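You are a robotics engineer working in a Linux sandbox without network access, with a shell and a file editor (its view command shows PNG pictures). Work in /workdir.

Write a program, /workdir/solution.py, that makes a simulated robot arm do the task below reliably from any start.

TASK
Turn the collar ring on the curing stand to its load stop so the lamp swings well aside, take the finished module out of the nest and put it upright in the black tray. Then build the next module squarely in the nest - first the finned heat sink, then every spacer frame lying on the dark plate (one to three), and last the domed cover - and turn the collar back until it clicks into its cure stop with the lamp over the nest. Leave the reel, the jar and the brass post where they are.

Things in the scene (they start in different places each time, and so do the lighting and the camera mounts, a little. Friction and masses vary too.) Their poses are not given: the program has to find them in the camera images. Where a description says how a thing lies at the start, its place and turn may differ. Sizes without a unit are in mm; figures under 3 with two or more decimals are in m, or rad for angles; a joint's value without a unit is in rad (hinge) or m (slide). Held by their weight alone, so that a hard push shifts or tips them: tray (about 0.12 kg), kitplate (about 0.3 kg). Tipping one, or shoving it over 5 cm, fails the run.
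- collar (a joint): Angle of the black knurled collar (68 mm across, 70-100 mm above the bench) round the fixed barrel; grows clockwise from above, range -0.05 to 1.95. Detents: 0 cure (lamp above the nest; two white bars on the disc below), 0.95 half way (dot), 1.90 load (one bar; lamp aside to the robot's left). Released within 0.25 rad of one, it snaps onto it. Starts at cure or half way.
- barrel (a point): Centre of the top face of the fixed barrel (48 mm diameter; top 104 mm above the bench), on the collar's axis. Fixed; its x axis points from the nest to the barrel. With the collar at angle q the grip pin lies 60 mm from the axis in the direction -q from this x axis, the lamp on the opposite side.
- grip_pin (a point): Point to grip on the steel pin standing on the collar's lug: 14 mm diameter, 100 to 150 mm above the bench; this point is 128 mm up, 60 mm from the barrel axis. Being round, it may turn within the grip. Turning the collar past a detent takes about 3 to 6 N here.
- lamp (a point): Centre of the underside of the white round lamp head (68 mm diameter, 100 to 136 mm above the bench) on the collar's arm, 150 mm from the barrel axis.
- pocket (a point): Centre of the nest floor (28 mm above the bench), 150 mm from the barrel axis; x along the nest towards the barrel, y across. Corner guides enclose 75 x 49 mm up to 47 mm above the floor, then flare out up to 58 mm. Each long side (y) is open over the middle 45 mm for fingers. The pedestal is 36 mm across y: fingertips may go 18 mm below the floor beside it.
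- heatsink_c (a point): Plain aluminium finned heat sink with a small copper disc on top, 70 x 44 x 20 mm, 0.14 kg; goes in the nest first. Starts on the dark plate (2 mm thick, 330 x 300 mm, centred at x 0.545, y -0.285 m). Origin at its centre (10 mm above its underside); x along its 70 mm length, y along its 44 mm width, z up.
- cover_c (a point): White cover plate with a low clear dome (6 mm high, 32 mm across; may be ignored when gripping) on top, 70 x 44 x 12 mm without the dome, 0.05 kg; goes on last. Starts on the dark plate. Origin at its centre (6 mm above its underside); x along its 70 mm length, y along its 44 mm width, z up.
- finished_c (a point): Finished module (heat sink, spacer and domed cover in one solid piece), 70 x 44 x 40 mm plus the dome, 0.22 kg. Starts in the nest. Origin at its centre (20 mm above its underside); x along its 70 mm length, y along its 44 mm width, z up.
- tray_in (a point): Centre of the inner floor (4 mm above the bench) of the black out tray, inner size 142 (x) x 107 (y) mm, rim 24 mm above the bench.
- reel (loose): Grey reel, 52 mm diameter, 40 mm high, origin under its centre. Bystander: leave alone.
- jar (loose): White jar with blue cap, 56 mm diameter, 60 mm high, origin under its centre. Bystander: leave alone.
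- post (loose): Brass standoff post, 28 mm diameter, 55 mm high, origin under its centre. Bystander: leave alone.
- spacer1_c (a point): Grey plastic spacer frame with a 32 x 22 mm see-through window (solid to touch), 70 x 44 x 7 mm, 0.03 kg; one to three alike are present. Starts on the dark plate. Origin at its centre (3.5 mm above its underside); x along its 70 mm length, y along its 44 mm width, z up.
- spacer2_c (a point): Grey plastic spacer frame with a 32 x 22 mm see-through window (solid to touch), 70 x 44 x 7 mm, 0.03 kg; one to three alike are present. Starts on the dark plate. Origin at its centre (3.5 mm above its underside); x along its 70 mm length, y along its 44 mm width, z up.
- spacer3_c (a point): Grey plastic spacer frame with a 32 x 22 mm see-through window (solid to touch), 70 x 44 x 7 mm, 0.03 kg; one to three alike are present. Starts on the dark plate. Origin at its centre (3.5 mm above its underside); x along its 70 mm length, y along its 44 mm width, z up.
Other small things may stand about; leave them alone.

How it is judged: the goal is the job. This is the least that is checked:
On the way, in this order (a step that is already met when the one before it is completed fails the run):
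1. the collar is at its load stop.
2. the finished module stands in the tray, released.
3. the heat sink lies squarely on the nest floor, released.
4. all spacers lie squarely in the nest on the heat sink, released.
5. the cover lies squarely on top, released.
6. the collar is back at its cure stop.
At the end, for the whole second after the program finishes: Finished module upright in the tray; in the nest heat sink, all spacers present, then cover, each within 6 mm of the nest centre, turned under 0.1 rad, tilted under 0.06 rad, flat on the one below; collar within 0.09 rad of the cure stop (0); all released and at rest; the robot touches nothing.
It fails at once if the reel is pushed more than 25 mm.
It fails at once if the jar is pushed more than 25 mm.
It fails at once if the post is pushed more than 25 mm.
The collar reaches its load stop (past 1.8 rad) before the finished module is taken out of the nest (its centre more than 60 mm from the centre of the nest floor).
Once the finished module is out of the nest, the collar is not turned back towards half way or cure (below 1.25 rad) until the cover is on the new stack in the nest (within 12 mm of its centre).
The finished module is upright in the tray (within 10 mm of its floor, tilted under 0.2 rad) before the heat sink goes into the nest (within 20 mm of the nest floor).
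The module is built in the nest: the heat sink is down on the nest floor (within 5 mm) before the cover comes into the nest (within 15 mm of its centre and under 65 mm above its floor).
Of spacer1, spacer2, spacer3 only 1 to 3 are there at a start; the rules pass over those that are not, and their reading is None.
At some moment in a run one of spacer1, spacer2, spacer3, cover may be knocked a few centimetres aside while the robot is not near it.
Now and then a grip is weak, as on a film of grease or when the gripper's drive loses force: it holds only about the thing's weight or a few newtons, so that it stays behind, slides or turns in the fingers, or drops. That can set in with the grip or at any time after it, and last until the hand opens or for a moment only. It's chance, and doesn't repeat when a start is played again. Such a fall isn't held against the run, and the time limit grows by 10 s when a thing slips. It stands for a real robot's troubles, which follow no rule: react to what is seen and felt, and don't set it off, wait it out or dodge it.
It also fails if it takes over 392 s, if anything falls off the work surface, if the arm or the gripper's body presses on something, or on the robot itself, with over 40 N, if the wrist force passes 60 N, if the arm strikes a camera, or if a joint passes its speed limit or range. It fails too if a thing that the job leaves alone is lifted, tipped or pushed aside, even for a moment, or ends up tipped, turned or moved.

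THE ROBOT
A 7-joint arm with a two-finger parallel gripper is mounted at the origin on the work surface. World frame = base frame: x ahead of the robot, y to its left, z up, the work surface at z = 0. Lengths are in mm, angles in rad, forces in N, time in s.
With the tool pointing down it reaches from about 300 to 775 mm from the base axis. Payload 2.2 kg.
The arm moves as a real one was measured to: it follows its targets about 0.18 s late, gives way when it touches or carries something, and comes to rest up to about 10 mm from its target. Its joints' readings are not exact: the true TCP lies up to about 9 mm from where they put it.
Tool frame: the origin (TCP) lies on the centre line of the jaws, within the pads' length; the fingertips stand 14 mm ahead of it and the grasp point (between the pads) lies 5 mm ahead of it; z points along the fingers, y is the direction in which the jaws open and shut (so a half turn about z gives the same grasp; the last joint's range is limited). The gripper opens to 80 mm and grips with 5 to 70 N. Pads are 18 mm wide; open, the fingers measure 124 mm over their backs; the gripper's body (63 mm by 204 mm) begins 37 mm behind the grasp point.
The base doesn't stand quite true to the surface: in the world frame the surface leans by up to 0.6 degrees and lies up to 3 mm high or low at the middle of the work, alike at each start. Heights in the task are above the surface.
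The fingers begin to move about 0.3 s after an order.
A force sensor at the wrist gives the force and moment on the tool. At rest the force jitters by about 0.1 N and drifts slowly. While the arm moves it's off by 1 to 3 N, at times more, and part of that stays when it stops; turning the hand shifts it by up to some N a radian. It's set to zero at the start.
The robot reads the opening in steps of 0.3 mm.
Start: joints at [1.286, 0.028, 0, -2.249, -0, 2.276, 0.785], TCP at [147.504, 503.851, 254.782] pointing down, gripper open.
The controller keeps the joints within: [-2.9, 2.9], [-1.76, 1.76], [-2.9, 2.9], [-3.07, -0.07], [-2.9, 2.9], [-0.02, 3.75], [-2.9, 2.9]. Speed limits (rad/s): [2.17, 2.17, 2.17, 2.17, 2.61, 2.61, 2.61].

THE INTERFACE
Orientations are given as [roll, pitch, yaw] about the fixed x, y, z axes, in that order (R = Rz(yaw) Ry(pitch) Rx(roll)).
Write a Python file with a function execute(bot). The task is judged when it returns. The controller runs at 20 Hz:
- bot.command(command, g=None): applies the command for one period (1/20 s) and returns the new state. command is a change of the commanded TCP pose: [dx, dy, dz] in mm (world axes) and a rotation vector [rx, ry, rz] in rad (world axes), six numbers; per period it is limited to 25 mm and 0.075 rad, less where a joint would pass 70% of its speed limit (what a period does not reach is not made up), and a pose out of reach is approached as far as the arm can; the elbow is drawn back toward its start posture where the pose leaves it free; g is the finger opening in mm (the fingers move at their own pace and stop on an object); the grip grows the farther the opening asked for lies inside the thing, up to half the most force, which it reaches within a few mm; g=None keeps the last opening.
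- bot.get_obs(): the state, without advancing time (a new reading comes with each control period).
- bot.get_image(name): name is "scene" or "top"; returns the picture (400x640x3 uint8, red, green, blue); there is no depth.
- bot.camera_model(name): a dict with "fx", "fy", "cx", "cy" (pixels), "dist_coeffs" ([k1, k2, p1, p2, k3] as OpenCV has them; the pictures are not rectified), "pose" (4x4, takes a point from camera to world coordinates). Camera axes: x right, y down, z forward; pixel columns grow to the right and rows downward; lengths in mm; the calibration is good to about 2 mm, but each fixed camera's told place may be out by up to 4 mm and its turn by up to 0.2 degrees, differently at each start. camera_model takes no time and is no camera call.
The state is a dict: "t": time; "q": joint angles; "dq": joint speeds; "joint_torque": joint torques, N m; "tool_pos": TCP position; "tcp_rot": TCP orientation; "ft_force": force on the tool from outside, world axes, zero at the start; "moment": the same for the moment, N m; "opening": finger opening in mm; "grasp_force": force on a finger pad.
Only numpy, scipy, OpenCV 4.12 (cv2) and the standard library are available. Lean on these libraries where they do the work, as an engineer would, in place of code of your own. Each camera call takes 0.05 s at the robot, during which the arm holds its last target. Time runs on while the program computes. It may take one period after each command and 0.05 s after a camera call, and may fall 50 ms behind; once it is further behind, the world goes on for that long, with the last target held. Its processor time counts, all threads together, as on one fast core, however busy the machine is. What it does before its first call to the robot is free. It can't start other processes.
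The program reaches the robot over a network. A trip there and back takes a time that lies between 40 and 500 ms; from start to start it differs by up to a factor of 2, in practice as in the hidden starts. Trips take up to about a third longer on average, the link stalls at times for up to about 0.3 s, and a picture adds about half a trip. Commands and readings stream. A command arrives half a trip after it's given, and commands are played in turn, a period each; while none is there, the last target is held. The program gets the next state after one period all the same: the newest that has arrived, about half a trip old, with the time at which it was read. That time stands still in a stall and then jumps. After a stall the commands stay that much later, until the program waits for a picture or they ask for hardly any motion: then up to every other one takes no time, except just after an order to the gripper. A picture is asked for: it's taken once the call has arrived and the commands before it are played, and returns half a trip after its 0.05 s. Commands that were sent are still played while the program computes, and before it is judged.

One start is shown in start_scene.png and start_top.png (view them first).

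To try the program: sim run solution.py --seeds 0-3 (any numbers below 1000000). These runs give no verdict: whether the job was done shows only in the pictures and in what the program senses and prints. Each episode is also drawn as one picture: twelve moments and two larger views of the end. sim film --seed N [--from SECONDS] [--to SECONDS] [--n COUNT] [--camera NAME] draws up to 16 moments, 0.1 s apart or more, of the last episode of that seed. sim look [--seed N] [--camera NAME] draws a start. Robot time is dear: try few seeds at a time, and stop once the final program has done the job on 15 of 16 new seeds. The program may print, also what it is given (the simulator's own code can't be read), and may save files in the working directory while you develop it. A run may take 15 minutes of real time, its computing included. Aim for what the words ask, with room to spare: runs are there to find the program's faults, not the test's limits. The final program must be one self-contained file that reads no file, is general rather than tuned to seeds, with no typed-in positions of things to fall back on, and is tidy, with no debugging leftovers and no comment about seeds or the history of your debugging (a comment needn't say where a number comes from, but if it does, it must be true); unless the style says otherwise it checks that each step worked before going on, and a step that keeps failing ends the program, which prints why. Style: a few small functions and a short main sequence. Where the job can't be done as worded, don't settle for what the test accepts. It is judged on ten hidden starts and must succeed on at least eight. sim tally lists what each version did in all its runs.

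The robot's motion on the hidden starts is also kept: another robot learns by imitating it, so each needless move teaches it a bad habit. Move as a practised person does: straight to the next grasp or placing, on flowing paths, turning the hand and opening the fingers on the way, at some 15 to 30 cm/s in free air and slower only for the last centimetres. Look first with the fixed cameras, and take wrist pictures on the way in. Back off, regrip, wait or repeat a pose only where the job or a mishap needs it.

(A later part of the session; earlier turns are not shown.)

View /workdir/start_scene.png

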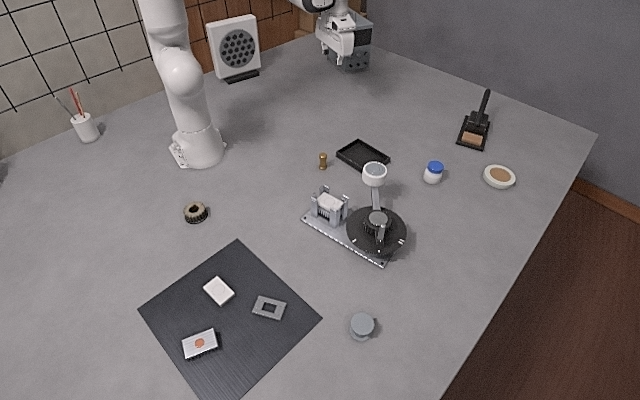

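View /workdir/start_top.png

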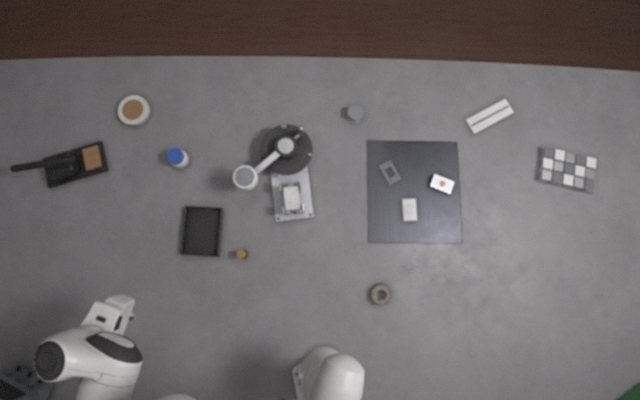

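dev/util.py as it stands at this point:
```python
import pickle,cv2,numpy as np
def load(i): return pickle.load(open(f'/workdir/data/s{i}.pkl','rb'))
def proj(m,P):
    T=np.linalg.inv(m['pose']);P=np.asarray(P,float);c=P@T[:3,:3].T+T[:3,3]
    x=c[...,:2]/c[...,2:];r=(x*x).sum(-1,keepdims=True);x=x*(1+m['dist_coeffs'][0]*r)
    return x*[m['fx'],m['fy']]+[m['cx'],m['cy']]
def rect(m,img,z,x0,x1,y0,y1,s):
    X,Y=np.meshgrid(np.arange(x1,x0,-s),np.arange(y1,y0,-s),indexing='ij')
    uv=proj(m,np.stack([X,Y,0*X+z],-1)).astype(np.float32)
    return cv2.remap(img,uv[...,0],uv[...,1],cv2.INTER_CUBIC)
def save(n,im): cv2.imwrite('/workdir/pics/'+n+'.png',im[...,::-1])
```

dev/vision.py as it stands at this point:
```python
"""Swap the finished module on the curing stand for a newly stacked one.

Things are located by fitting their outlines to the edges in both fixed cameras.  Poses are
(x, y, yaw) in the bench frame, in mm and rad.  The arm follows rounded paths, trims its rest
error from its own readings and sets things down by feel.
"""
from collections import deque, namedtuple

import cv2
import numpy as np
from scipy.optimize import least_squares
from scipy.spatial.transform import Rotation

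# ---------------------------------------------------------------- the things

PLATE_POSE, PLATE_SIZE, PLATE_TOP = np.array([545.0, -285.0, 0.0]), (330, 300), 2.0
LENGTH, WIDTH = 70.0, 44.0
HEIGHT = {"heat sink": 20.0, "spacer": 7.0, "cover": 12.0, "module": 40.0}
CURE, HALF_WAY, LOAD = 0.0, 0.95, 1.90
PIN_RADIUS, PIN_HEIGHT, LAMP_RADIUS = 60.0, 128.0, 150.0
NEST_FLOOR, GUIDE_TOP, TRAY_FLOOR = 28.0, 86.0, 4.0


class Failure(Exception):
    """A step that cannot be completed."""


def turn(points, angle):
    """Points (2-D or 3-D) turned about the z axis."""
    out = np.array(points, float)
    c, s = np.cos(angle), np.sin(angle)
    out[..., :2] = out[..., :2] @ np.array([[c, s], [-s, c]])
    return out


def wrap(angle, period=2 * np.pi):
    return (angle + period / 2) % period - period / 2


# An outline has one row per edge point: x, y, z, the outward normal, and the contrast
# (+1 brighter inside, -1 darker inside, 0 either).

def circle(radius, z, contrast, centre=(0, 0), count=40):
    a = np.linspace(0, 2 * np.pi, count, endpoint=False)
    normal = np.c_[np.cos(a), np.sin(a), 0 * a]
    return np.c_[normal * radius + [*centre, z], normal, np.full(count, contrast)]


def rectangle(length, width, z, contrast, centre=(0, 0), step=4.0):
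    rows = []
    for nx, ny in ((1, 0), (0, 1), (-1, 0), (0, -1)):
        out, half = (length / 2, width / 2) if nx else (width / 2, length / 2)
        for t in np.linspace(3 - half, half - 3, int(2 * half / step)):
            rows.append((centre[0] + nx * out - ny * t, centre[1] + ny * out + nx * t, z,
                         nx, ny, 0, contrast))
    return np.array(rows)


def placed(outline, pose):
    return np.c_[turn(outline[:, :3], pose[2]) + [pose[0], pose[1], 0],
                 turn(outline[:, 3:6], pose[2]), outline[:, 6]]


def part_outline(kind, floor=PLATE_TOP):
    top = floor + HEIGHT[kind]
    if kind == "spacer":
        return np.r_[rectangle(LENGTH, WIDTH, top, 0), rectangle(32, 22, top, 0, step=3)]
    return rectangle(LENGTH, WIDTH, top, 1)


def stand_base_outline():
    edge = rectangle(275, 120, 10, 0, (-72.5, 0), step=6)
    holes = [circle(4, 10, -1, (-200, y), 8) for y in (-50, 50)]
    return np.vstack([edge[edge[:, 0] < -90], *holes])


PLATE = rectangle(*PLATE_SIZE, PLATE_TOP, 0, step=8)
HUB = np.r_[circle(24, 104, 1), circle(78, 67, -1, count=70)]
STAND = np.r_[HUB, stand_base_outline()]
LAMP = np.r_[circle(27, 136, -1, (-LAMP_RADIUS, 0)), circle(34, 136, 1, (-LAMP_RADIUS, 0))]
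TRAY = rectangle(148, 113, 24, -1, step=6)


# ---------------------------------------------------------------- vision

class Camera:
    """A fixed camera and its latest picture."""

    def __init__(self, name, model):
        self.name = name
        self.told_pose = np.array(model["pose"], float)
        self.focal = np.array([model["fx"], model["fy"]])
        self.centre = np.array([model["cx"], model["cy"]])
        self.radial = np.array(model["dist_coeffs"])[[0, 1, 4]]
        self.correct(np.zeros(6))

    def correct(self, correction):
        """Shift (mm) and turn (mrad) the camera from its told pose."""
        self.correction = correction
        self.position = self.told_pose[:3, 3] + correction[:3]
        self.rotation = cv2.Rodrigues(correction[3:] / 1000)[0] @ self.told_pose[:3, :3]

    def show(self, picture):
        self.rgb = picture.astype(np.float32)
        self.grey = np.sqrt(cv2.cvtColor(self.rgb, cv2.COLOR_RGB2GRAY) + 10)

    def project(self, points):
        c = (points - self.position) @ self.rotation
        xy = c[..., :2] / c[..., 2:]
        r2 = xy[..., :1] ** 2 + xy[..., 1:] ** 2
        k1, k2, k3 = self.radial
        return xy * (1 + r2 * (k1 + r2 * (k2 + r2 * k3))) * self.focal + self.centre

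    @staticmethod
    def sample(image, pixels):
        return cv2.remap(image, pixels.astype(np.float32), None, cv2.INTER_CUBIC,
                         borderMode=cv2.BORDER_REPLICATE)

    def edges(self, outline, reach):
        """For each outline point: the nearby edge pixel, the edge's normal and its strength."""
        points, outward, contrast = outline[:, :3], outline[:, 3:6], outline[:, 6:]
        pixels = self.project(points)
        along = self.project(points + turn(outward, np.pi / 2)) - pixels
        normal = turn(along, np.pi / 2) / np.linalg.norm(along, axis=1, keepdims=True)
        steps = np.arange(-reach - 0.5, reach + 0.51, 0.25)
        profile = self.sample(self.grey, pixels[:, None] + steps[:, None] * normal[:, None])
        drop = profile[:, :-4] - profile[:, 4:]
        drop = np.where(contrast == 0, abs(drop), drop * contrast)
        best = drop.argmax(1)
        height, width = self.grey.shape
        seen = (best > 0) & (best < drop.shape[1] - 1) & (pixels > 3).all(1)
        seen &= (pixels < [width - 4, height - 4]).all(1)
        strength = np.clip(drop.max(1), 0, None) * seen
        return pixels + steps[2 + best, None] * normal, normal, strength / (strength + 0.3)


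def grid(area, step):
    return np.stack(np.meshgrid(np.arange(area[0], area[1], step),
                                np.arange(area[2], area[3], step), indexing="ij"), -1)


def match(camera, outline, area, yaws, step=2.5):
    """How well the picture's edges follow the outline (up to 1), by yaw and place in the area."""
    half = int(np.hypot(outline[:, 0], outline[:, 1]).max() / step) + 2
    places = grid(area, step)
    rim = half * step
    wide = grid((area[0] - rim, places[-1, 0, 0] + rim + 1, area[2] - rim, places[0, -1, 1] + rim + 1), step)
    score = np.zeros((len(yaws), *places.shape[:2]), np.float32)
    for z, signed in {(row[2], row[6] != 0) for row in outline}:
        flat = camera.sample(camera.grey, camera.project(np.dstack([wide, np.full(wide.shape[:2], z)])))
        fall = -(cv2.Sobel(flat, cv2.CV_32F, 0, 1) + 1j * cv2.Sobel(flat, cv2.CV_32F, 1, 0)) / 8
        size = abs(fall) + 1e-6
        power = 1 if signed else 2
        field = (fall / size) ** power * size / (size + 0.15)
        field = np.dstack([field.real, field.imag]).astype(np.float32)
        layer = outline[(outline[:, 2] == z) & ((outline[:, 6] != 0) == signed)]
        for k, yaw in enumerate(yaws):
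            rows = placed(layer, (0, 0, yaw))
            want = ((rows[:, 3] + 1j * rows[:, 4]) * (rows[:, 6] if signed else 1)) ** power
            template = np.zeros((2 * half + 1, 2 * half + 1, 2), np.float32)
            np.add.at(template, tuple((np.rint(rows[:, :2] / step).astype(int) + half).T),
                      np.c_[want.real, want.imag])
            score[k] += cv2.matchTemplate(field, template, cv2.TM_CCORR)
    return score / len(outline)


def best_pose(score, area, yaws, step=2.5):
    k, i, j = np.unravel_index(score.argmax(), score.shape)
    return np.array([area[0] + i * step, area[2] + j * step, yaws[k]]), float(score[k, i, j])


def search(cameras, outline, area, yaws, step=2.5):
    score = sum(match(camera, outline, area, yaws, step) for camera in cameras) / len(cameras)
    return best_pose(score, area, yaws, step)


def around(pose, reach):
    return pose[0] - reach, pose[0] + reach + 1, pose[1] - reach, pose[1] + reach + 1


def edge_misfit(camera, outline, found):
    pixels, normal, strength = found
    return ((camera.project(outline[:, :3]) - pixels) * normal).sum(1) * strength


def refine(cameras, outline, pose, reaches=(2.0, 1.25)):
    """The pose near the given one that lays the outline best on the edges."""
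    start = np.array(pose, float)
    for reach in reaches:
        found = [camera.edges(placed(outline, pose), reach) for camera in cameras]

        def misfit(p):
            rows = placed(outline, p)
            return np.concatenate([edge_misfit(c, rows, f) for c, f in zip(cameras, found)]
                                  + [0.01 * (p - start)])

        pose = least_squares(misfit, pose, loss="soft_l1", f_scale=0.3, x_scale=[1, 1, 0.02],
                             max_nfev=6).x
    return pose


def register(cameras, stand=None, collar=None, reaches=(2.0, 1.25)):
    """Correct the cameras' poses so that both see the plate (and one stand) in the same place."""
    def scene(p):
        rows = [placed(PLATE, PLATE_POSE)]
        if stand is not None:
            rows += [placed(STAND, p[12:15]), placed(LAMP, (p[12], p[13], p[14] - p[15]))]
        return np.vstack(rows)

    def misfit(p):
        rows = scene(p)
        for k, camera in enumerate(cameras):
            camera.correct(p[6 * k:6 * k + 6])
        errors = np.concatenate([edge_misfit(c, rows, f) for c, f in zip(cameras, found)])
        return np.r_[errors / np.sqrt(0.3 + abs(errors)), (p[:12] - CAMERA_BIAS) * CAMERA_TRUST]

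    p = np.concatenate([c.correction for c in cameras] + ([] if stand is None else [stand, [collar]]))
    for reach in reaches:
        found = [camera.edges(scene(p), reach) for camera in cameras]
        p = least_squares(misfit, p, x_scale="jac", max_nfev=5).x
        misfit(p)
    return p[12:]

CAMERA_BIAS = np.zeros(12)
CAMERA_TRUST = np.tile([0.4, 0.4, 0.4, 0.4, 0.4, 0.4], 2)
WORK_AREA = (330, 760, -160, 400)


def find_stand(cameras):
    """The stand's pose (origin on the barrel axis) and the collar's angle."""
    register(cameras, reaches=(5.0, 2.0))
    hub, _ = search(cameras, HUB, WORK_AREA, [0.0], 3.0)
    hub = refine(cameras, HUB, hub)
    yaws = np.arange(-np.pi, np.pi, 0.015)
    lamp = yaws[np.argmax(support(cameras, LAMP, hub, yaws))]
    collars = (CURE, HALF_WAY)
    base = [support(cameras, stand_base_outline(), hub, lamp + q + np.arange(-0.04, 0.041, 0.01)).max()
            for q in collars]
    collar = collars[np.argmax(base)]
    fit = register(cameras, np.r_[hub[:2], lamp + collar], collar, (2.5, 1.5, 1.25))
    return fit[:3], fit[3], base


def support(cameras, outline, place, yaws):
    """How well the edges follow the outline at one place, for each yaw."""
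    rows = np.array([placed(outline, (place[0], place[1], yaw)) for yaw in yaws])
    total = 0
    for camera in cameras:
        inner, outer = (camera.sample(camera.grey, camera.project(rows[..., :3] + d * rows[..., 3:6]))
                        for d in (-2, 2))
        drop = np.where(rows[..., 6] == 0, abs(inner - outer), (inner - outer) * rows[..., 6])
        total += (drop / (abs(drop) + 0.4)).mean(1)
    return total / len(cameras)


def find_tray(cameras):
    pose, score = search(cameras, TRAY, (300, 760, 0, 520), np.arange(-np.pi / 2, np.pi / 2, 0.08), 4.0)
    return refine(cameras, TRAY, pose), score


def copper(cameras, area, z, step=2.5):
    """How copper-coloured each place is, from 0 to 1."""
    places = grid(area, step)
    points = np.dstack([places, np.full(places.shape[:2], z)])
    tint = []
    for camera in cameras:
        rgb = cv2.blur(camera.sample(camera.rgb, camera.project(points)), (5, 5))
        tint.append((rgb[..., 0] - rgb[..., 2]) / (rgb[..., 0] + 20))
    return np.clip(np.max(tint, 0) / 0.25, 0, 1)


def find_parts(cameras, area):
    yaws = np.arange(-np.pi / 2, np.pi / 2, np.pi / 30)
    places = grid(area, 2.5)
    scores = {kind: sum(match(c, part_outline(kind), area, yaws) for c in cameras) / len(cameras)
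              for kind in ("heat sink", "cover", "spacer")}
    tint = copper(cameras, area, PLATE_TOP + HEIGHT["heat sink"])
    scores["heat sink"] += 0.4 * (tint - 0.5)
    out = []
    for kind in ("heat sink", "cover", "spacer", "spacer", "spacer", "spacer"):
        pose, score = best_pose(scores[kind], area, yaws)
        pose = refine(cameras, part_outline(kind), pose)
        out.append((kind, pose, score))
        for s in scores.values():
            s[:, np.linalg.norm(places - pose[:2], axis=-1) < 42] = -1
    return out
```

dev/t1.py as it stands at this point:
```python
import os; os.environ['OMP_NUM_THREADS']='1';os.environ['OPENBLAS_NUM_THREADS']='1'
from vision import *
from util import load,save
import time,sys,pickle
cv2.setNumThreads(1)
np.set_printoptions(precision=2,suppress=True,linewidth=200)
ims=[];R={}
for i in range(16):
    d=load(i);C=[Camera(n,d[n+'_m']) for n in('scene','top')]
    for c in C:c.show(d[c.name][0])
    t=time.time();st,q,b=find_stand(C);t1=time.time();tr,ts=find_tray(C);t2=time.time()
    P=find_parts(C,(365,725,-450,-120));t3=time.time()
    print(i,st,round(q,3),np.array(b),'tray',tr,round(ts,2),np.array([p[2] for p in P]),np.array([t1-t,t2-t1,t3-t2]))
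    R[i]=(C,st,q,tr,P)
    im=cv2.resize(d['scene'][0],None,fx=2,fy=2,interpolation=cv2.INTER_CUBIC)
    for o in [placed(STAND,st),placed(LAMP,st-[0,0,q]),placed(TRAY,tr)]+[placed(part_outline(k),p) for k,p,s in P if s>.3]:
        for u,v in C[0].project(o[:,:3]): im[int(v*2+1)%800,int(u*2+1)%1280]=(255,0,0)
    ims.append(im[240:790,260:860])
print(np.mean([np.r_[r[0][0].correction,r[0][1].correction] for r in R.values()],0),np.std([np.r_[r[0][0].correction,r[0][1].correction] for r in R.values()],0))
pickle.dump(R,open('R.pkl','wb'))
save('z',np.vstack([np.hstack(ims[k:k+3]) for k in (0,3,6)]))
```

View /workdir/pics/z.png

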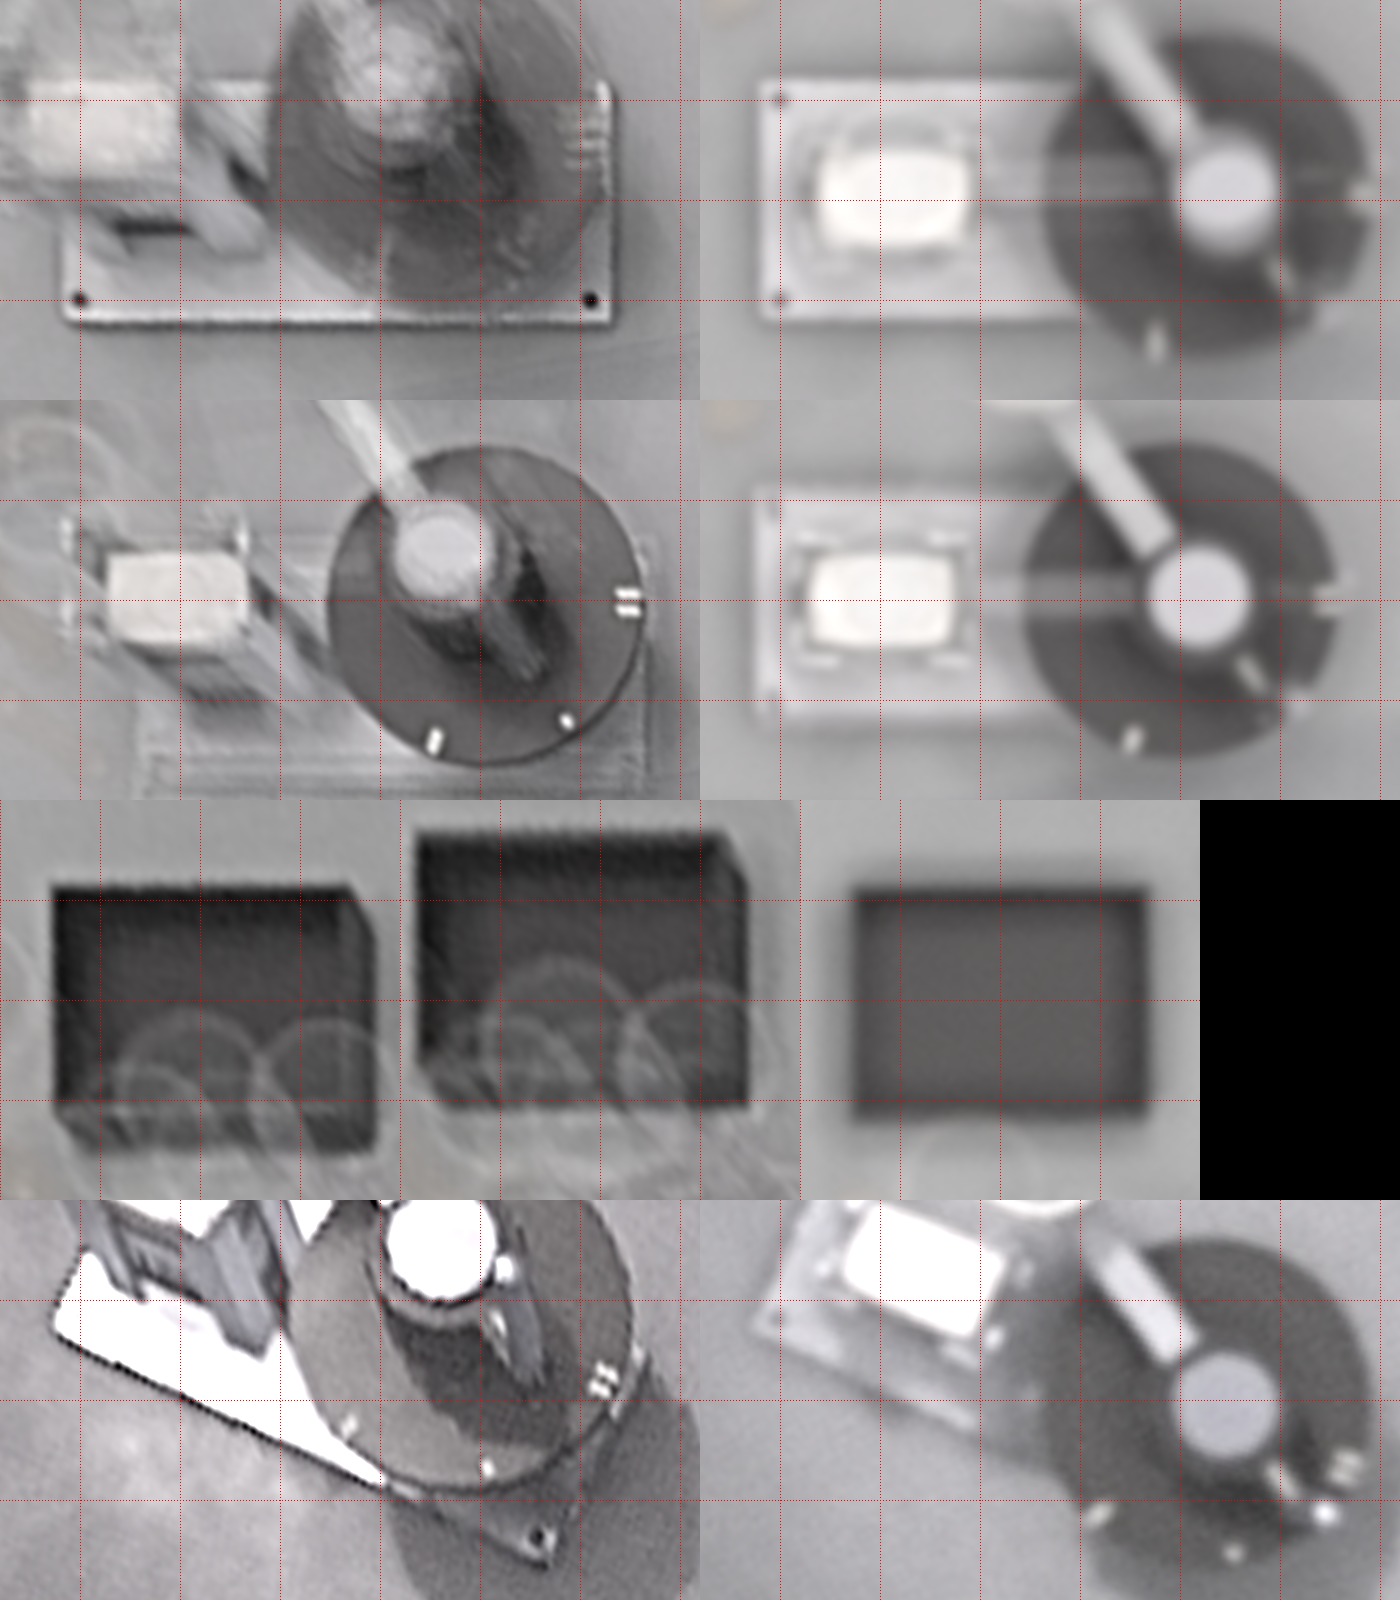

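```bash
cd /workdir/dev; python3 - <<'E'
s=open('vision.py').read()
s=s.replace('''the outward normal, and the contrast
# (+1 brighter inside, -1 darker inside, 0 either).''','''the outward normal, the contrast (+1 brighter
# inside, -1 darker inside, 0 either) and the height of a like-coloured wall below the point.''')
s=s.replace("centre=(0, 0), count=40):","centre=(0, 0), count=40, wall=0):").replace("np.full(count, contrast)]","np.tile([contrast, wall], (count, 1))]")
s=s.replace("step=4.0):","step=4.0, wall=0):").replace("nx, ny, 0, contrast))","nx, ny, 0, contrast, wall))").replace("pose[2]), outline[:, 6]]","pose[2]), outline[:, 6:]]")
a=s.index("def stand_base_outline");b=s.index("# ---------------------------------------------------------------- vision")
s=s[:a]+'''def stand_base_outline():
    """The parts of the stand that do not turn and show its yaw: base plate, bolts, detent marks."""
    edge = rectangle(275, 120, 10, 0, (-72.5, 0), step=6)
    in_view = (edge[:, 0] < -90) | (edge[:, 1] < -45)
    bolts = [circle(4, 10, -1, xy, 8) for xy in ((-200, -50), (-200, 50), (55, -50))]
    marks = [placed(rectangle(12, width, 67, 1, (73, 0), step=2), (0, 0, -q))
             for q, width in ((CURE, 12), (LOAD, 6))]
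    dot = placed(circle(3.5, 67, 1, (73, 0), 8), (0, 0, -HALF_WAY))
    return np.vstack([edge[in_view], *bolts, *marks, dot])


PLATE = rectangle(*PLATE_SIZE, PLATE_TOP, 0, step=8)
HUB = np.r_[circle(24, 104, 1), circle(78, 67, -1, count=70, wall=4)]
BASE = stand_base_outline()
LAMP = np.r_[circle(27, 136, -1, (-LAMP_RADIUS, 0)), circle(34, 136, 1, (-LAMP_RADIUS, 0), wall=36)]
TRAY = rectangle(148, 113, 24, -1, step=6, wall=24)


'''+s[b:]
s=s.replace('''    @staticmethod
    def sample''','''    def silhouette(self, outline, shift=(0, 0)):
        """The outline's points, moved to the foot of each wall that faces the camera."""
        points = outline[..., :3].copy()
        facing = ((self.position[:2] - shift - points[..., :2]) * outline[..., 3:5]).sum(-1) > 0
        points[..., 2] -= outline[..., 7] * facing
        return points

    @staticmethod
    def sample''')
s=s.replace("points, outward, contrast = outline[:, :3], outline[:, 3:6], outline[:, 6:]","points, outward, contrast = self.silhouette(outline), outline[:, 3:6], outline[:, 6:7]")
s=s.replace("return pixels + steps[2 + best, None] * normal, normal, strength / (strength + 0.3)","return (pixels + steps[2 + best, None] * normal, normal, strength / (strength + 0.3),\n                points - outline[:, :3])")
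s=s.replace('''    pixels, normal, strength = found
    return ((camera.project(outline[:, :3]) - pixels)''','''    pixels, normal, strength, lowered = found
    return ((camera.project(outline[:, :3] + lowered) - pixels)''')
a=s.index("def match(");b=s.index("def best_pose")
s=s[:a]+'''def edge_field(camera, places, z, signed):
    """Edge directions on a level plane; unsigned ones have their angle doubled."""
    flat = camera.sample(camera.grey, camera.project(np.dstack([places, np.full(places.shape[:2], z)])))
    fall = (cv2.Sobel(flat, cv2.CV_32F, 0, 1) + 1j * cv2.Sobel(flat, cv2.CV_32F, 1, 0)) / -8
    size = abs(fall) + 1e-6
    return (fall if signed else fall * fall / size) / (size + 0.15)


def match(camera, outline, area, yaws, step):
    """How well the picture's edges follow the outline (up to 1), by yaw and place in the area."""
    rim = int(np.hypot(outline[:, 0], outline[:, 1]).max() / step) + 2
    rows, columns = grid(area, step).shape[:2]
    wide = np.dstack(np.mgrid[-rim:rows + rim, -rim:columns + rim]) * step + [area[0], area[2]]
    fields = {}
    score = np.zeros((len(yaws), rows, columns), np.float32)
    for total, yaw in zip(score, yaws):
        turned = placed(outline, (0, 0, yaw))
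        points = camera.silhouette(turned, wide.mean((0, 1)))
        cells = np.rint(points[:, :2] / step).astype(int) + rim
        for (i, j), z, (nx, ny, _, contrast) in zip(cells.tolist(), points[:, 2].tolist(),
                                                    turned[:, 3:7].tolist()):
            key = z, contrast != 0
            if key not in fields:
                field = edge_field(camera, wide, *key)
                fields[key] = np.float32(field.real), np.float32(field.imag)
            want = complex(nx, ny) * (contrast or complex(nx, ny))
            for part, weight in zip(fields[key], (want.real, want.imag)):
                cv2.scaleAdd(part[i:i + rows, j:j + columns], weight, total, total)
    return score / len(outline)


'''+s[b:]
s=s.replace("rows += [placed(STAND, p[12:15]),","rows += [placed(np.r_[HUB, BASE], p[12:15]),")
a=s.index("    yaws = np.arange(-np.pi, np.pi, 0.015)");b=s.index("def support")
s=s[:a]+'''    yaws = np.arange(-np.pi, np.pi, 0.015)
    base, lamp = (support(cameras, outline, hub, yaws) for outline in (BASE, LAMP))
    yaw = yaws[base.argmax()]
    fit = register(cameras, np.r_[hub[:2], yaw], wrap(yaw - yaws[lamp.argmax()]), (2.0, 1.25))
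    return fit[:3], fit[3], [base.max(),base[abs(yaws-yaw)>.2].max(),lamp.max(),lamp[abs(yaws-yaws[lamp.argmax()])>.2].max(),_]


'''+s[b:]
s=s.replace("camera.project(rows[..., :3] + d * rows[..., 3:6]))","camera.project(camera.silhouette(rows) + d * rows[..., 3:6]))")
s=s.replace("match(c, part_outline(kind), area, yaws)","match(c, part_outline(kind), area, yaws, 2.5)")
s=s.replace("CAMERA_BIAS = np.zeros(12)","CAMERA_BIAS = np.array([0.8,0.8,-0.4,-2.4,0.8,-1.6,-1.1,1.1,2.8,-1.5,0,1.5])")
open('vision.py','w').write(s)
E
sed -i 's/placed(STAND,st)/placed(np.r_[HUB,BASE],st)/' t1.py
cat >> t1.py <<'E'
for nm,o,f in (('barrel',HUB[:40],0),('disc',HUB[40:],0),('edge',BASE[BASE[:,6]==0],0),('bolts',BASE[BASE[:,6]==-1],0),('marks',BASE[BASE[:,6]==1],0),('lampin',LAMP[:40],1),('lampout',LAMP[40:],1)):
    for k in(0,1):
        D=[]
        for C,st,q,tr,P in R.values():
            p=st-[0,0,q*f];rows=placed(o,p);fo=C[k].edges(rows,1.5)
            def mis(x):
                r=rows.copy();r[:,:3]+=turn([x[0],x[1],0],p[2])+x[2]*r[:,3:6];return np.r_[edge_misfit(C[k],r,fo),x*.01]
            D.append(least_squares(mis,[0.,0,0],loss='soft_l1',f_scale=.2).x)
        print(nm,C[k].name,np.median(D,0),np.std(D,0))
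for kind in('heat sink','cover','spacer'):
    D=[refine(C[:1],part_outline(k),p)-refine(C[1:],part_outline(k),p) for C,_,_,_,P in R.values() for k,p,s in P if s>.5 and k==kind]
    print(kind,np.mean(D,0),np.std(D,0))
E
python3 t1.py
```

```text
0 [686.31 -44.88  -0.2 ] 0.974 [0.7  0.23 0.43 0.1  0.62] tray [559.91 324.4   -0.14] 0.85 [1.11 0.92 0.85 0.23 0.23 0.23] [0.65 0.45 1.08]
1 [548.83 187.54   0.18] 0.973 [0.67 0.32 0.37 0.11 0.45] tray [476.12 374.09   0.01] 0.58 [1.1  0.89 0.8  0.79 0.72 0.27] [0.46 0.44 1.05]
2 [580.07 -46.65  -0.17] -0.023 [0.57 0.26 0.71 0.12 0.64] tray [390.96 205.74  -0.11] 0.83 [1.08 0.92 0.84 0.8  0.35 0.27] [0.45 0.48 1.16]
3 [625.11 -21.23   0.03] 0.946 [0.59 0.26 0.65 0.11 0.66] tray [559.95 233.71   0.  ] 0.76 [1.1  0.9  0.85 0.81 0.27 0.26] [0.59 0.46 1.16]
4 [589.23 153.48  -0.17] 0.001 [0.58 0.28 0.5  0.13 0.68] tray [430.96 372.58  -0.  ] 0.86 [1.12 0.9  0.74 0.73 0.68 0.28] [0.57 0.45 1.11]
5 [636.5   11.45  -0.09] 0.968 [0.67 0.27 0.62 0.11 0.48] tray [538.1  304.95  -0.08] 0.78 [1.11 0.91 0.82 0.36 0.28 0.27] [0.55 0.46 0.95]
6 [604.02  38.26  -0.05] 0.973 [0.64 0.28 0.57 0.1  0.67] tray [437.   343.36   0.1 ] 0.81 [1.11 0.9  0.85 0.7  0.27 0.27] [0.41 0.34 0.88]
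7 [589.63  33.63  -0.11] 0.945 [0.66 0.28 0.61 0.11 0.68] tray [483.15 342.6   -0.06] 0.79 [1.12 0.89 0.8  0.27 0.27 0.25] [0.56 0.54 1.17]
8 [588.41 130.06   0.11] 0.952 [0.64 0.32 0.71 0.1  0.67] tray [522.85 353.21  -0.07] 0.83 [1.09 0.92 0.83 0.81 0.37 0.28] [0.55 0.47 1.16]
9 [586.65  59.05   0.11] 0.947 [0.56 0.27 0.43 0.1  0.44] tray [479.61 282.19  -0.12] 0.76 [1.12 0.9  0.84 0.82 0.31 0.3 ] [0.56 0.46 1.28]
10 [617.06  80.12  -0.14] 0.482 [0.7  0.35 0.68 0.11 0.57] tray [562.72 377.02  -0.05] 0.82 [1.12 0.9  0.77 0.26 0.26 0.22] [0.5  0.34 0.93]
11 [588.6  -53.4   -0.19] 0.955 [0.62 0.29 0.68 0.16 0.62] tray [395.49 218.04   0.01] 0.81 [1.11 0.9  0.81 0.26 0.25 0.24] [0.49 0.4  1.15]
12 [661.33 184.18  -0.13] 0.955 [0.7  0.28 0.61 0.15 0.74] tray [354.86 367.82   0.01] 0.83 [1.08 0.9  0.82 0.8  0.79 0.3 ] [0.56 0.48 1.2 ]
13 [632.   113.05  -0.1 ] 0.965 [0.59 0.29 0.47 0.1  0.61] tray [359.19 439.15   0.1 ] 0.79 [1.11 0.91 0.81 0.29 0.24 0.24] [0.57 0.48 1.17]
14 [536.71 191.49   0.14] -0.013 [0.57 0.3  0.76 0.1  0.68] tray [499.06 395.27  -0.13] 0.81 [1.11 0.91 0.83 0.81 0.33 0.31] [0.56 0.46 1.15]
15 [579.15 143.72  -0.19] -0.014 [0.64 0.29 0.68 0.12 0.66] tray [342.1  326.64   0.1 ] 0.74 [0.97 0.86 0.62 0.26 0.24 0.23] [0.58 0.46 1.17]
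[ 0.91  2.19  0.13 -4.    0.79 -1.33 -1.26  1.43  2.84 -1.89 -0.24  1.25] [1.29 1.35 1.58 1.3  1.37 1.09 1.24 0.98 1.63 1.36 1.49 1.23]
barrel scene [-0.42  0.58  0.23] [0.29 0.37 0.19]
barrel top [ 0.46 -0.15  0.79] [0.27 0.25 0.19]
disc scene [ 1.39 -1.45  0.91] [0.35 0.53 0.32]
disc top [-0.22  0.1   0.62] [0.41 0.46 0.28]
edge scene [ 0.4  -0.53 -0.19] [0.87 0.48 0.52]
edge top [-0.65  0.18 -0.52] [0.94 0.33 0.53]
bolts scene [-0.33  0.37 -0.85] [0.38 0.53 0.43]
bolts top [-0.18  0.16 -0.47] [0.39 0.52 0.2 ]
marks scene [ 0.53 -0.58 -0.08] [0.26 0.3  0.26]
marks top [-0.14  0.2   1.23] [0.35 0.4  0.29]
lampin scene [-1.63 -0.22  0.19] [0.82 0.47 0.26]
lampin top [-0.18 -0.19 -0.54] [0.18 0.28 0.16]
lampout scene [-1.57  0.04 -0.56] [1.22 0.79 0.8 ]
lampout top [-0.33  1.26 -0.48] [0.54 0.71 0.36]
heat sink [ 0.8  -0.23 -0.  ] [1.46 1.07 0.01]
cover [ 0.49 -0.2   0.  ] [0.72 0.71 0.01]
spacer [ 0.1   0.47 -0.  ] [0.56 0.98 0.01]
```

```bash
cd /workdir/dev; sed -i 's/circle(78, 67, -1, count=70, wall=4)/circle(78.5, 66, -1, count=70, wall=6)/; s/rectangle(12, width, 67/rectangle(12, width, 66.5/; s/circle(3.5, 67/circle(3.5, 66.5/; s/^LAMP = .*/LAMP = np.r_[circle(27, 137.5, -1, (-LAMP_RADIUS, 0)), circle(34, 136, 1, (-LAMP_RADIUS, 0))]/' vision.py; python3 t1.py | tail -18
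cat > t3.py <<'E'
from vision import *
import pickle
from util import save
np.set_printoptions(precision=2,suppress=True,linewidth=200)
ims=[]
for k in (9178,9147):
    D=pickle.load(open(f'../data/e1_{k}.pkl','rb'));C=[Camera(n,D[n+'_m']) for n in('scene','top')]
    for c in C:c.show(D[c.name][0])
    find_stand(C);row=[]
    for o,a,b,n in D['shots']:
        C[0].show(a);C[1].show(b);Rm=Rotation.from_euler('xyz',o['tcp_rot']).as_matrix()
        best=max(((search(C,circle(38,z,-1),around(o['tool_pos'],20),[0.],2.),z) for z in o['tool_pos'][2]+np.arange(270,320,4)),key=lambda t:t[0][1])
        p=np.r_[best[0][0][:2],best[1],38]
        for r in(3,2,1.5):
            fo=[c.edges(circle(p[3],p[2],-1,p[:2]),r) for c in C]
            p=least_squares(lambda p:np.concatenate([edge_misfit(c,circle(p[3],p[2],-1,p[:2]),f) for c,f in zip(C,fo)]),p,loss='soft_l1',f_scale=.3).x
        print(o['tool_pos'],p[:3]-(o['tool_pos']-Rm[:,2]*290),p[3].round(1),best[0][1])
E
python3 t3.py
```

```text
[ 1.07  1.79  0.15 -3.5   0.91 -1.3  -1.22  1.51  3.11 -1.85 -0.17  1.23] [1.32 1.31 1.6  1.34 1.33 1.04 1.22 1.02 1.61 1.35 1.48 1.26]
barrel scene [-0.47  0.56  0.27] [0.25 0.35 0.18]
barrel top [ 0.61 -0.16  0.79] [0.28 0.2  0.18]
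disc scene [ 0.74 -0.58  0.41] [0.37 0.46 0.3 ]
disc top [0.22 0.12 0.13] [0.36 0.43 0.31]
edge scene [ 0.58 -0.53 -0.14] [0.82 0.51 0.47]
edge top [-0.6   0.12 -0.5 ] [0.9  0.35 0.54]
bolts scene [-0.38  0.4  -0.88] [0.37 0.54 0.42]
bolts top [-0.25  0.18 -0.5 ] [0.38 0.45 0.18]
marks scene [ 0.29 -0.42 -0.03] [0.25 0.24 0.3 ]
marks top [0.   0.15 1.26] [0.39 0.4  0.29]
lampin scene [-0.25 -0.    0.27] [0.44 0.33 0.25]
lampin top [-0.24 -0.17 -0.59] [0.22 0.2  0.17]
lampout scene [-1.01  0.02 -0.14] [0.47 0.59 0.5 ]
lampout top [-0.52 -0.19  0.6 ] [0.35 0.4  0.42]
heat sink [ 0.87 -0.27 -0.  ] [1.53 1.01 0.01]
cover [ 0.51 -0.15  0.  ] [0.59 0.79 0.01]
spacer [ 0.14  0.37 -0.  ] [0.55 0.94 0.01]
[555.51 148.08 219.82] [ -3.47  -5.49 -17.84] 38.3 0.37225407361984253
[ 556.39 -276.2    59.51] [ 4.09 -6.92 -8.4 ] 37.4 0.37456202507019043
[ 557.97 -277.57   61.59] [ 6.72 -2.53 -7.52] 37.4 0.37858957052230835
[ 454.94 -332.49   55.92] [ 4.64 -8.22 -9.04] 38.6 0.33344918489456177
[ 297.39 -323.02   17.68] [  1.54 -10.21 -14.8 ] 37.5 0.29462477564811707
[555.53 148.11 219.75] [  7.45  -0.13 -16.32] 35.2 0.24300791323184967
[ 556.47 -276.16   59.55] [ 4.97 -6.08 -9.27] 37.3 0.4553762674331665
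[ 557.95 -277.6    61.56] [  4.54 -10.46  -8.86] 39.1 0.44781553745269775
[ 455.02 -332.36   55.89] [  2.16  -9.67 -18.03] 35.8 0.3070846498012543
[ 297.41 -323.02   17.67] [  0.17  -8.52 -18.14] 35.4 0.2915007472038269
```

```bash
cd /workdir/dev; sed -i 's/np.arange(270,320,4)/np.arange(220,340,4)/; s/circle(38,z,-1)/circle(36,z,-1)/' t3.py; python3 t3.py
python3 - <<'E'
import pickle,numpy as np
np.set_printoptions(precision=3,suppress=True,linewidth=200)
def fk(q):
    T=np.eye(4)
    for a,d,al,th in zip([0,0,0,.0825,-.0825,0,.088],[.333,0,.316,0,.384,0,.107],np.pi/2*np.array([0,-1,1,1,-1,1,1]),q):
        c,s,ca,sa=np.cos(th),np.sin(th),np.cos(al),np.sin(al)
        T=T@np.array([[c,-s,0,a*1000],[s*ca,c*ca,-sa,-sa*d*1000],[s*sa,c*sa,ca,ca*d*1000],[0,0,0,1]])
    return T
D=pickle.load(open('../data/e1_9178.pkl','rb'))
for o,*_ in D['shots']:
    T=fk(o['q']);print(o['q'],T[:3,:3].T@(o['tool_pos']-T[:3,3]))
E
```

```text
[555.51 148.08 219.82] [ 15.35   6.4  -60.56] 33.7 0.3829493522644043
[ 556.39 -276.2    59.51] [  4.64  -8.22 -15.47] 36.1 0.36950328946113586
[ 557.97 -277.57   61.59] [ 2.03 -4.1  -9.38] 34.1 0.4031709134578705
[ 454.94 -332.49   55.92] [  2.73 -18.05 -48.47] 32.4 0.387154221534729
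[ 297.39 -323.02   17.68] [ -4.3  -20.02 -60.21] 32.8 0.4411957859992981
[555.53 148.11 219.75] [ 18.56   7.16 -71.55] 33.6 0.40585267543792725
[ 556.47 -276.16   59.55] [ 4.96 -6.09 -9.22] 37.2 0.4116014242172241
[ 557.95 -277.6    61.56] [ 6.57 -1.99 -9.01] 38.0 0.40710538625717163
[ 455.02 -332.36   55.89] [  2.21  -9.4  -18.13] 35.5 0.3022472858428955
[ 297.41 -323.02   17.67] [ -3.16 -17.14 -54.22] 32.6 0.38258689641952515
[ 0.489  0.217 -0.234 -2.106  0.068  2.327  0.983] [-0.  -0.  98.6]
[-0.35   0.634 -0.111 -1.924  0.104  2.548  0.278] [-0.  -0.  98.6]
[-0.592  0.634  0.132 -1.921 -0.157  2.548 -1.125] [ 0.  -0.  98.6]
[-0.424  0.531 -0.193 -2.144  0.211  2.649  0.798] [-0.  -0.  98.6]
[-0.802  0.421 -0.018 -2.547  0.025  2.963 -0.036] [-0.  -0.  98.6]
```

```bash
cd /workdir/dev; cat > t4.py <<'E'
from vision import *
import pickle
from util import save
ims=[]
for k in (9178,9147):
    D=pickle.load(open(f'../data/e1_{k}.pkl','rb'));C=[Camera(n,D[n+'_m']) for n in('scene','top')]
    for c in C:c.show(D[c.name][0])
    find_stand(C)
    for j in(0,1):
      row=[]
      for o,a,b,n in D['shots']:
        C[0].show(a);C[1].show(b);Rm=Rotation.from_euler('xyz',o['tcp_rot']).as_matrix();p=o['tool_pos']-Rm[:,2]*285
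        Y,X=np.mgrid[70:-70:-.5,-70:70:.5];im=C[j].sample(C[j].rgb,C[j].project(np.dstack([X,Y,0*X])+p)).clip(0,255).astype(np.uint8)
        cv2.circle(im,(140,140),76,(255,0,0),1);row.append(im)
      ims.append(np.hstack(row))
save('z',np.vstack(ims))
E
python3 t4.py
```

View /workdir/pics/z.png

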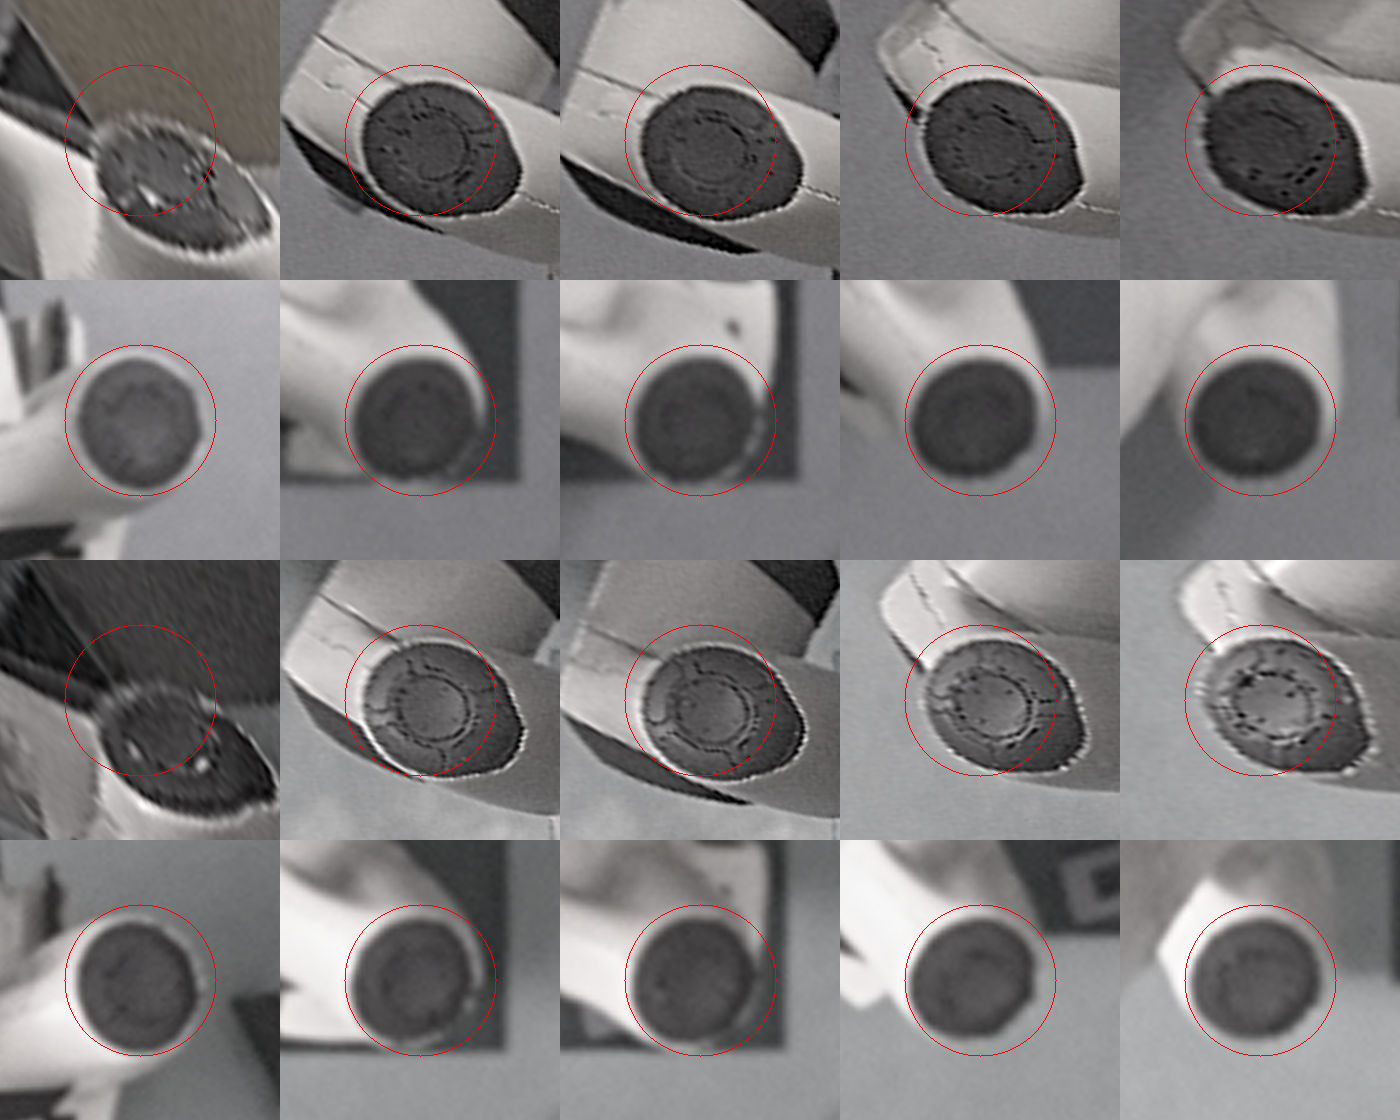

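```bash
cd /workdir/dev; cat > kin.py <<'E'
import numpy as np
def fk(q):
    T=np.eye(4);Z=[];O=[]
    for a,d,al,th in zip([0,0,0,.0825,-.0825,0,.088],[.333,0,.316,0,.384,0,.107+.0986],np.pi/2*np.array([0,-1,1,1,-1,1,1]),q):
        c,s,ca,sa=np.cos(th),np.sin(th),np.cos(al),np.sin(al)
        T=T@np.array([[c,-s,0,a],[s*ca,c*ca,-sa,-sa*d],[s*sa,c*sa,ca,ca*d],[0,0,0,1]]);Z.append(T[:3,2]);O.append(T[:3,3])
    Z=np.array(Z);return T,np.vstack([np.cross(Z,T[:3,3]-np.array(O)).T,Z.T])
E
cat > id.py <<'E'
from kin import *
import pickle
from scipy.spatial.transform import Rotation as Rot
np.set_printoptions(precision=3,suppress=True,linewidth=200)
D=pickle.load(open('../data/e1_9178.pkl','rb'));L=D['log'][:405]
q=np.array([o['q'] for c,g,o in L]);t=np.array([o['t'] for c,g,o in L]);dq=np.array([o['dq'] for c,g,o in L])
C=np.array([c for c,g,o in L]);J=np.array([fk(a)[1] for a in q])
s=np.zeros_like(q)
for i in range(1,len(q)): s[i]=np.clip(s[i-1]+(q[i]-q[i-1])/.001,-1,1)
W=np.array([1,1,1,.3,.3,.3])*1000
for name in('diag','hyb'):
  for d in (2,3,4,5):
    A=[];b=[]
    for i in range(10,len(L)):
        o=L[i][2];c=C[i-d]
        e=np.r_[(c[:3]-o['tool_pos'])/1000,(Rot.from_euler('xyz',[np.pi,-.0016,c[3]])*Rot.from_euler('xyz',o['tcp_rot']).inv()).as_rotvec()]
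        M=J[i] if name=='diag' else J[i]@np.linalg.inv(np.diag([40,30,50,25,35,25,10.])+J[i].T@np.diag([750,750,750,15,15,15.])@J[i])
        A.append(W[:,None]*np.hstack([M*s[i],M,J[i]*dq[i]]));b.append(W*e)
    A=np.array(A);b=np.array(b);x=np.linalg.lstsq(A.reshape(-1,21),b.ravel(),rcond=None)[0];r=b-A@x
    slow=np.abs(dq[10:]).max(1)<.1
    print(name,d,r.std(0),r[slow].std(0),b[slow].std(0));print(x.reshape(3,7))
E
python3 id.py
```

```text
diag 2 [ 5.469  5.738  8.811  3.499  2.947 10.628] [3.776 4.238 2.952 1.478 1.584 4.457] [5.327 4.818 4.229 1.722 1.961 8.13 ]
[[-0.008  0.004 -0.007  0.003  0.002  0.004  0.018]
 [-0.018 -0.003  0.013 -0.002  0.002  0.001  0.003]
 [ 0.285  0.304  0.323  0.324  0.461  0.371  0.313]]
diag 3 [4.682 5.022 7.158 3.043 2.626 9.379] [3.154 3.968 2.699 1.505 1.589 3.207] [4.281 4.128 3.99  1.723 1.962 6.846]
[[-0.007  0.004 -0.005  0.003  0.004  0.003  0.017]
 [-0.015 -0.003  0.01  -0.002  0.004  0.001  0.002]
 [ 0.238  0.278  0.255  0.291  0.319  0.338  0.281]]
diag 4 [4.121 4.541 5.622 2.776 2.412 8.519] [2.782 3.855 2.482 1.606 1.625 2.427] [3.507 3.659 3.764 1.724 1.962 6.008]
[[-0.007  0.004 -0.004  0.003  0.007  0.003  0.017]
 [-0.013 -0.003  0.008 -0.001  0.005  0.001  0.002]
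 [ 0.191  0.247  0.19   0.255  0.189  0.3    0.245]]
diag 5 [3.775 4.266 4.296 2.668 2.289 7.997] [2.6   3.841 2.303 1.735 1.679 2.028] [3.017 3.387 3.549 1.724 1.962 5.508]
[[-0.007  0.004 -0.004  0.003  0.009  0.003  0.016]
 [-0.011 -0.003  0.007 -0.     0.006  0.     0.002]
 [ 0.143  0.211  0.128  0.215  0.071  0.258  0.206]]
hyb 2 [ 5.02   4.485  8.616  2.68   2.387 10.941] [3.055 3.096 2.563 1.24  1.03  4.137] [5.327 4.818 4.229 1.722 1.961 8.13 ]
[[ 0.94   1.787  0.057  0.793  0.058  0.067  0.54 ]
 [-1.413 -0.348 -0.314 -0.429  0.034  0.04   0.215]
 [ 0.247  0.268  0.297  0.294  0.525  0.329  0.303]]
hyb 3 [4.128 3.701 6.948 2.335 1.997 9.748] [2.378 2.774 2.391 1.154 0.888 2.909] [4.281 4.128 3.99  1.723 1.962 6.846]
[[ 0.458  1.71   0.262  0.789  0.315  0.097  0.518]
 [-1.439 -0.51  -0.266 -0.18   0.036  0.074  0.231]
 [ 0.204  0.242  0.234  0.263  0.362  0.294  0.275]]
hyb 4 [3.457 3.182 5.384 2.189 1.708 8.924] [1.946 2.685 2.238 1.239 0.848 2.106] [3.507 3.659 3.764 1.724 1.962 6.008]
[[ 0.041  1.645  0.434  0.797  0.544  0.123  0.502]
 [-1.482 -0.641 -0.223  0.023  0.028  0.102  0.247]
 [ 0.161  0.212  0.173  0.228  0.214  0.255  0.242]]
hyb 5 [3.015 2.91  4.009 2.196 1.52  8.417] [1.712 2.737 2.111 1.407 0.886 1.646] [3.017 3.387 3.549 1.724 1.962 5.508]
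[[-0.304  1.588  0.576  0.816  0.74   0.146  0.49 ]
 [-1.536 -0.74  -0.186  0.178  0.014  0.123  0.261]
 [ 0.115  0.176  0.113  0.189  0.082  0.212  0.206]]
```

```bash
cd /workdir/dev; cat > t5.py <<'E'
from vision import *
import pickle
np.set_printoptions(precision=0,suppress=True,linewidth=200)
R=pickle.load(open('R.pkl','rb'))
def dist(p,pose,hx,hy):
    l=turn(np.asarray(p)-pose[:2],-pose[2]);return np.linalg.norm(np.maximum(abs(l)-[hx,hy],0),axis=-1)
for i,(C,st,q,tr,P) in R.items():
    P=[(k,p) for k,p,s in P if s>.5];o=[]
    for k,p in P:
        disc=dist(st[:2],p,31.5,102)-78.5
        nest=dist(placed(rectangle(92,66,0,0,(-150,0)),st)[:,:2],p,31.5,102).min()
        nb=min(dist(placed(rectangle(70,44,0,0),p2)[:,:2],p,10,22).min() for k2,p2 in P if p2 is not p)
        o.append(f'{k[:2]}{p[:2]} d{disc:.0f} n{nest:.0f} g{nb:.0f}')
    lamp=st[:2]+turn([-150,0],st[2]-1.9)
    print(i,'lamp-tray %.0f'%(dist(lamp,tr,31.5,102)-34),' | '.join(o))
E
python3 t5.py
```

```text
0 lamp-tray 195 he[ 419. -195.] d136 n136 g160 | co[ 618. -295.] d106 n207 g59 | sp[ 578. -390.] d179 n228 g41
1 lamp-tray 30 he[ 440. -191.] d210 n232 g66 | co[ 454. -303.] d326 n326 g37 | sp[ 484. -385.] d405 n414 g40 | sp[ 629. -333.] d345 n395 g47 | sp[ 574. -249.] d254 n300 g45
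2 lamp-tray 207 he[ 442. -231.] d76 n66 g49 | co[ 651. -284.] d132 n252 g47 | sp[ 540. -276.] d50 n155 g55 | sp[ 628. -194.] d-30 n124 g31
3 lamp-tray 44 he[ 608. -184.] d-17 n77 g34 | co[ 605. -280.] d137 n206 g37 | sp[ 517. -238.] d78 n140 g38 | sp[ 436. -285.] d144 n123 g46
4 lamp-tray 165 he[ 657. -235.] d210 n316 g86 | co[ 464. -204.] d231 n251 g35 | sp[ 451. -314.] d334 n400 g41 | sp[ 601. -394.] d363 n444 g81 | sp[ 528. -274.] d269 n354 g40
5 lamp-tray 112 he[ 609. -289.] d167 n200 g73 | co[ 631. -177.] d7 n100 g52 | sp[ 518. -378.] d296 n307 g74
6 lamp-tray 159 he[ 574. -339.] d208 n290 g48 | co[ 553. -183.] d61 n96 g57 | sp[ 652. -283.] d203 n301 g49 | sp[ 492. -270.] d174 n239 g43
7 lamp-tray 128 he[ 510. -255.] d116 n169 g56 | co[ 512. -374.] d303 n333 g77 | sp[ 662. -252.] d152 n228 g88
8 lamp-tray 37 he[ 543. -391.] d343 n374 g39 | co[ 617. -222.] d170 n241 g78 | sp[ 422. -353.] d376 n397 g56 | sp[ 512. -298.] d295 n347 g51
9 lamp-tray 83 he[ 642. -265.] d150 n244 g70 | co[ 516. -359.] d239 n273 g32 | sp[ 442. -225.] d206 n147 g36 | sp[ 517. -269.] d175 n182 g41
10 lamp-tray 80 he[ 543. -231.] d170 n258 g39 | co[ 616. -312.] d257 n357 g56 | sp[ 448. -265.] d267 n256 g58
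11 lamp-tray 205 he[ 586. -318.] d152 n234 g60 | co[ 489. -276.] d134 n146 g48 | sp[ 522. -187.] d-31 n54 g36
12 lamp-tray 307 he[ 553. -340.] d408 n437 g53 | co[ 646. -257.] d319 n365 g31 | sp[ 438. -330.] d377 n408 g57 | sp[ 429. -231.] d303 n302 g37 | sp[ 558. -230.] d245 n289 g47
13 lamp-tray 274 he[ 545. -377.] d380 n407 g56 | co[ 436. -231.] d245 n287 g73 | sp[ 431. -344.] d327 n336 g54
14 lamp-tray 6 he[ 617. -255.] d271 n332 g92 | co[ 433. -295.] d313 n329 g32 | sp[ 453. -385.] d467 n484 g41 | sp[ 539. -380.] d462 n484 g41
15 lamp-tray 239 he[ 568. -389.] d352 n423 g51 | co[ 529. -294.] d257 n326 g57 | sp[ 646. -260.] d268 n391 g60
```

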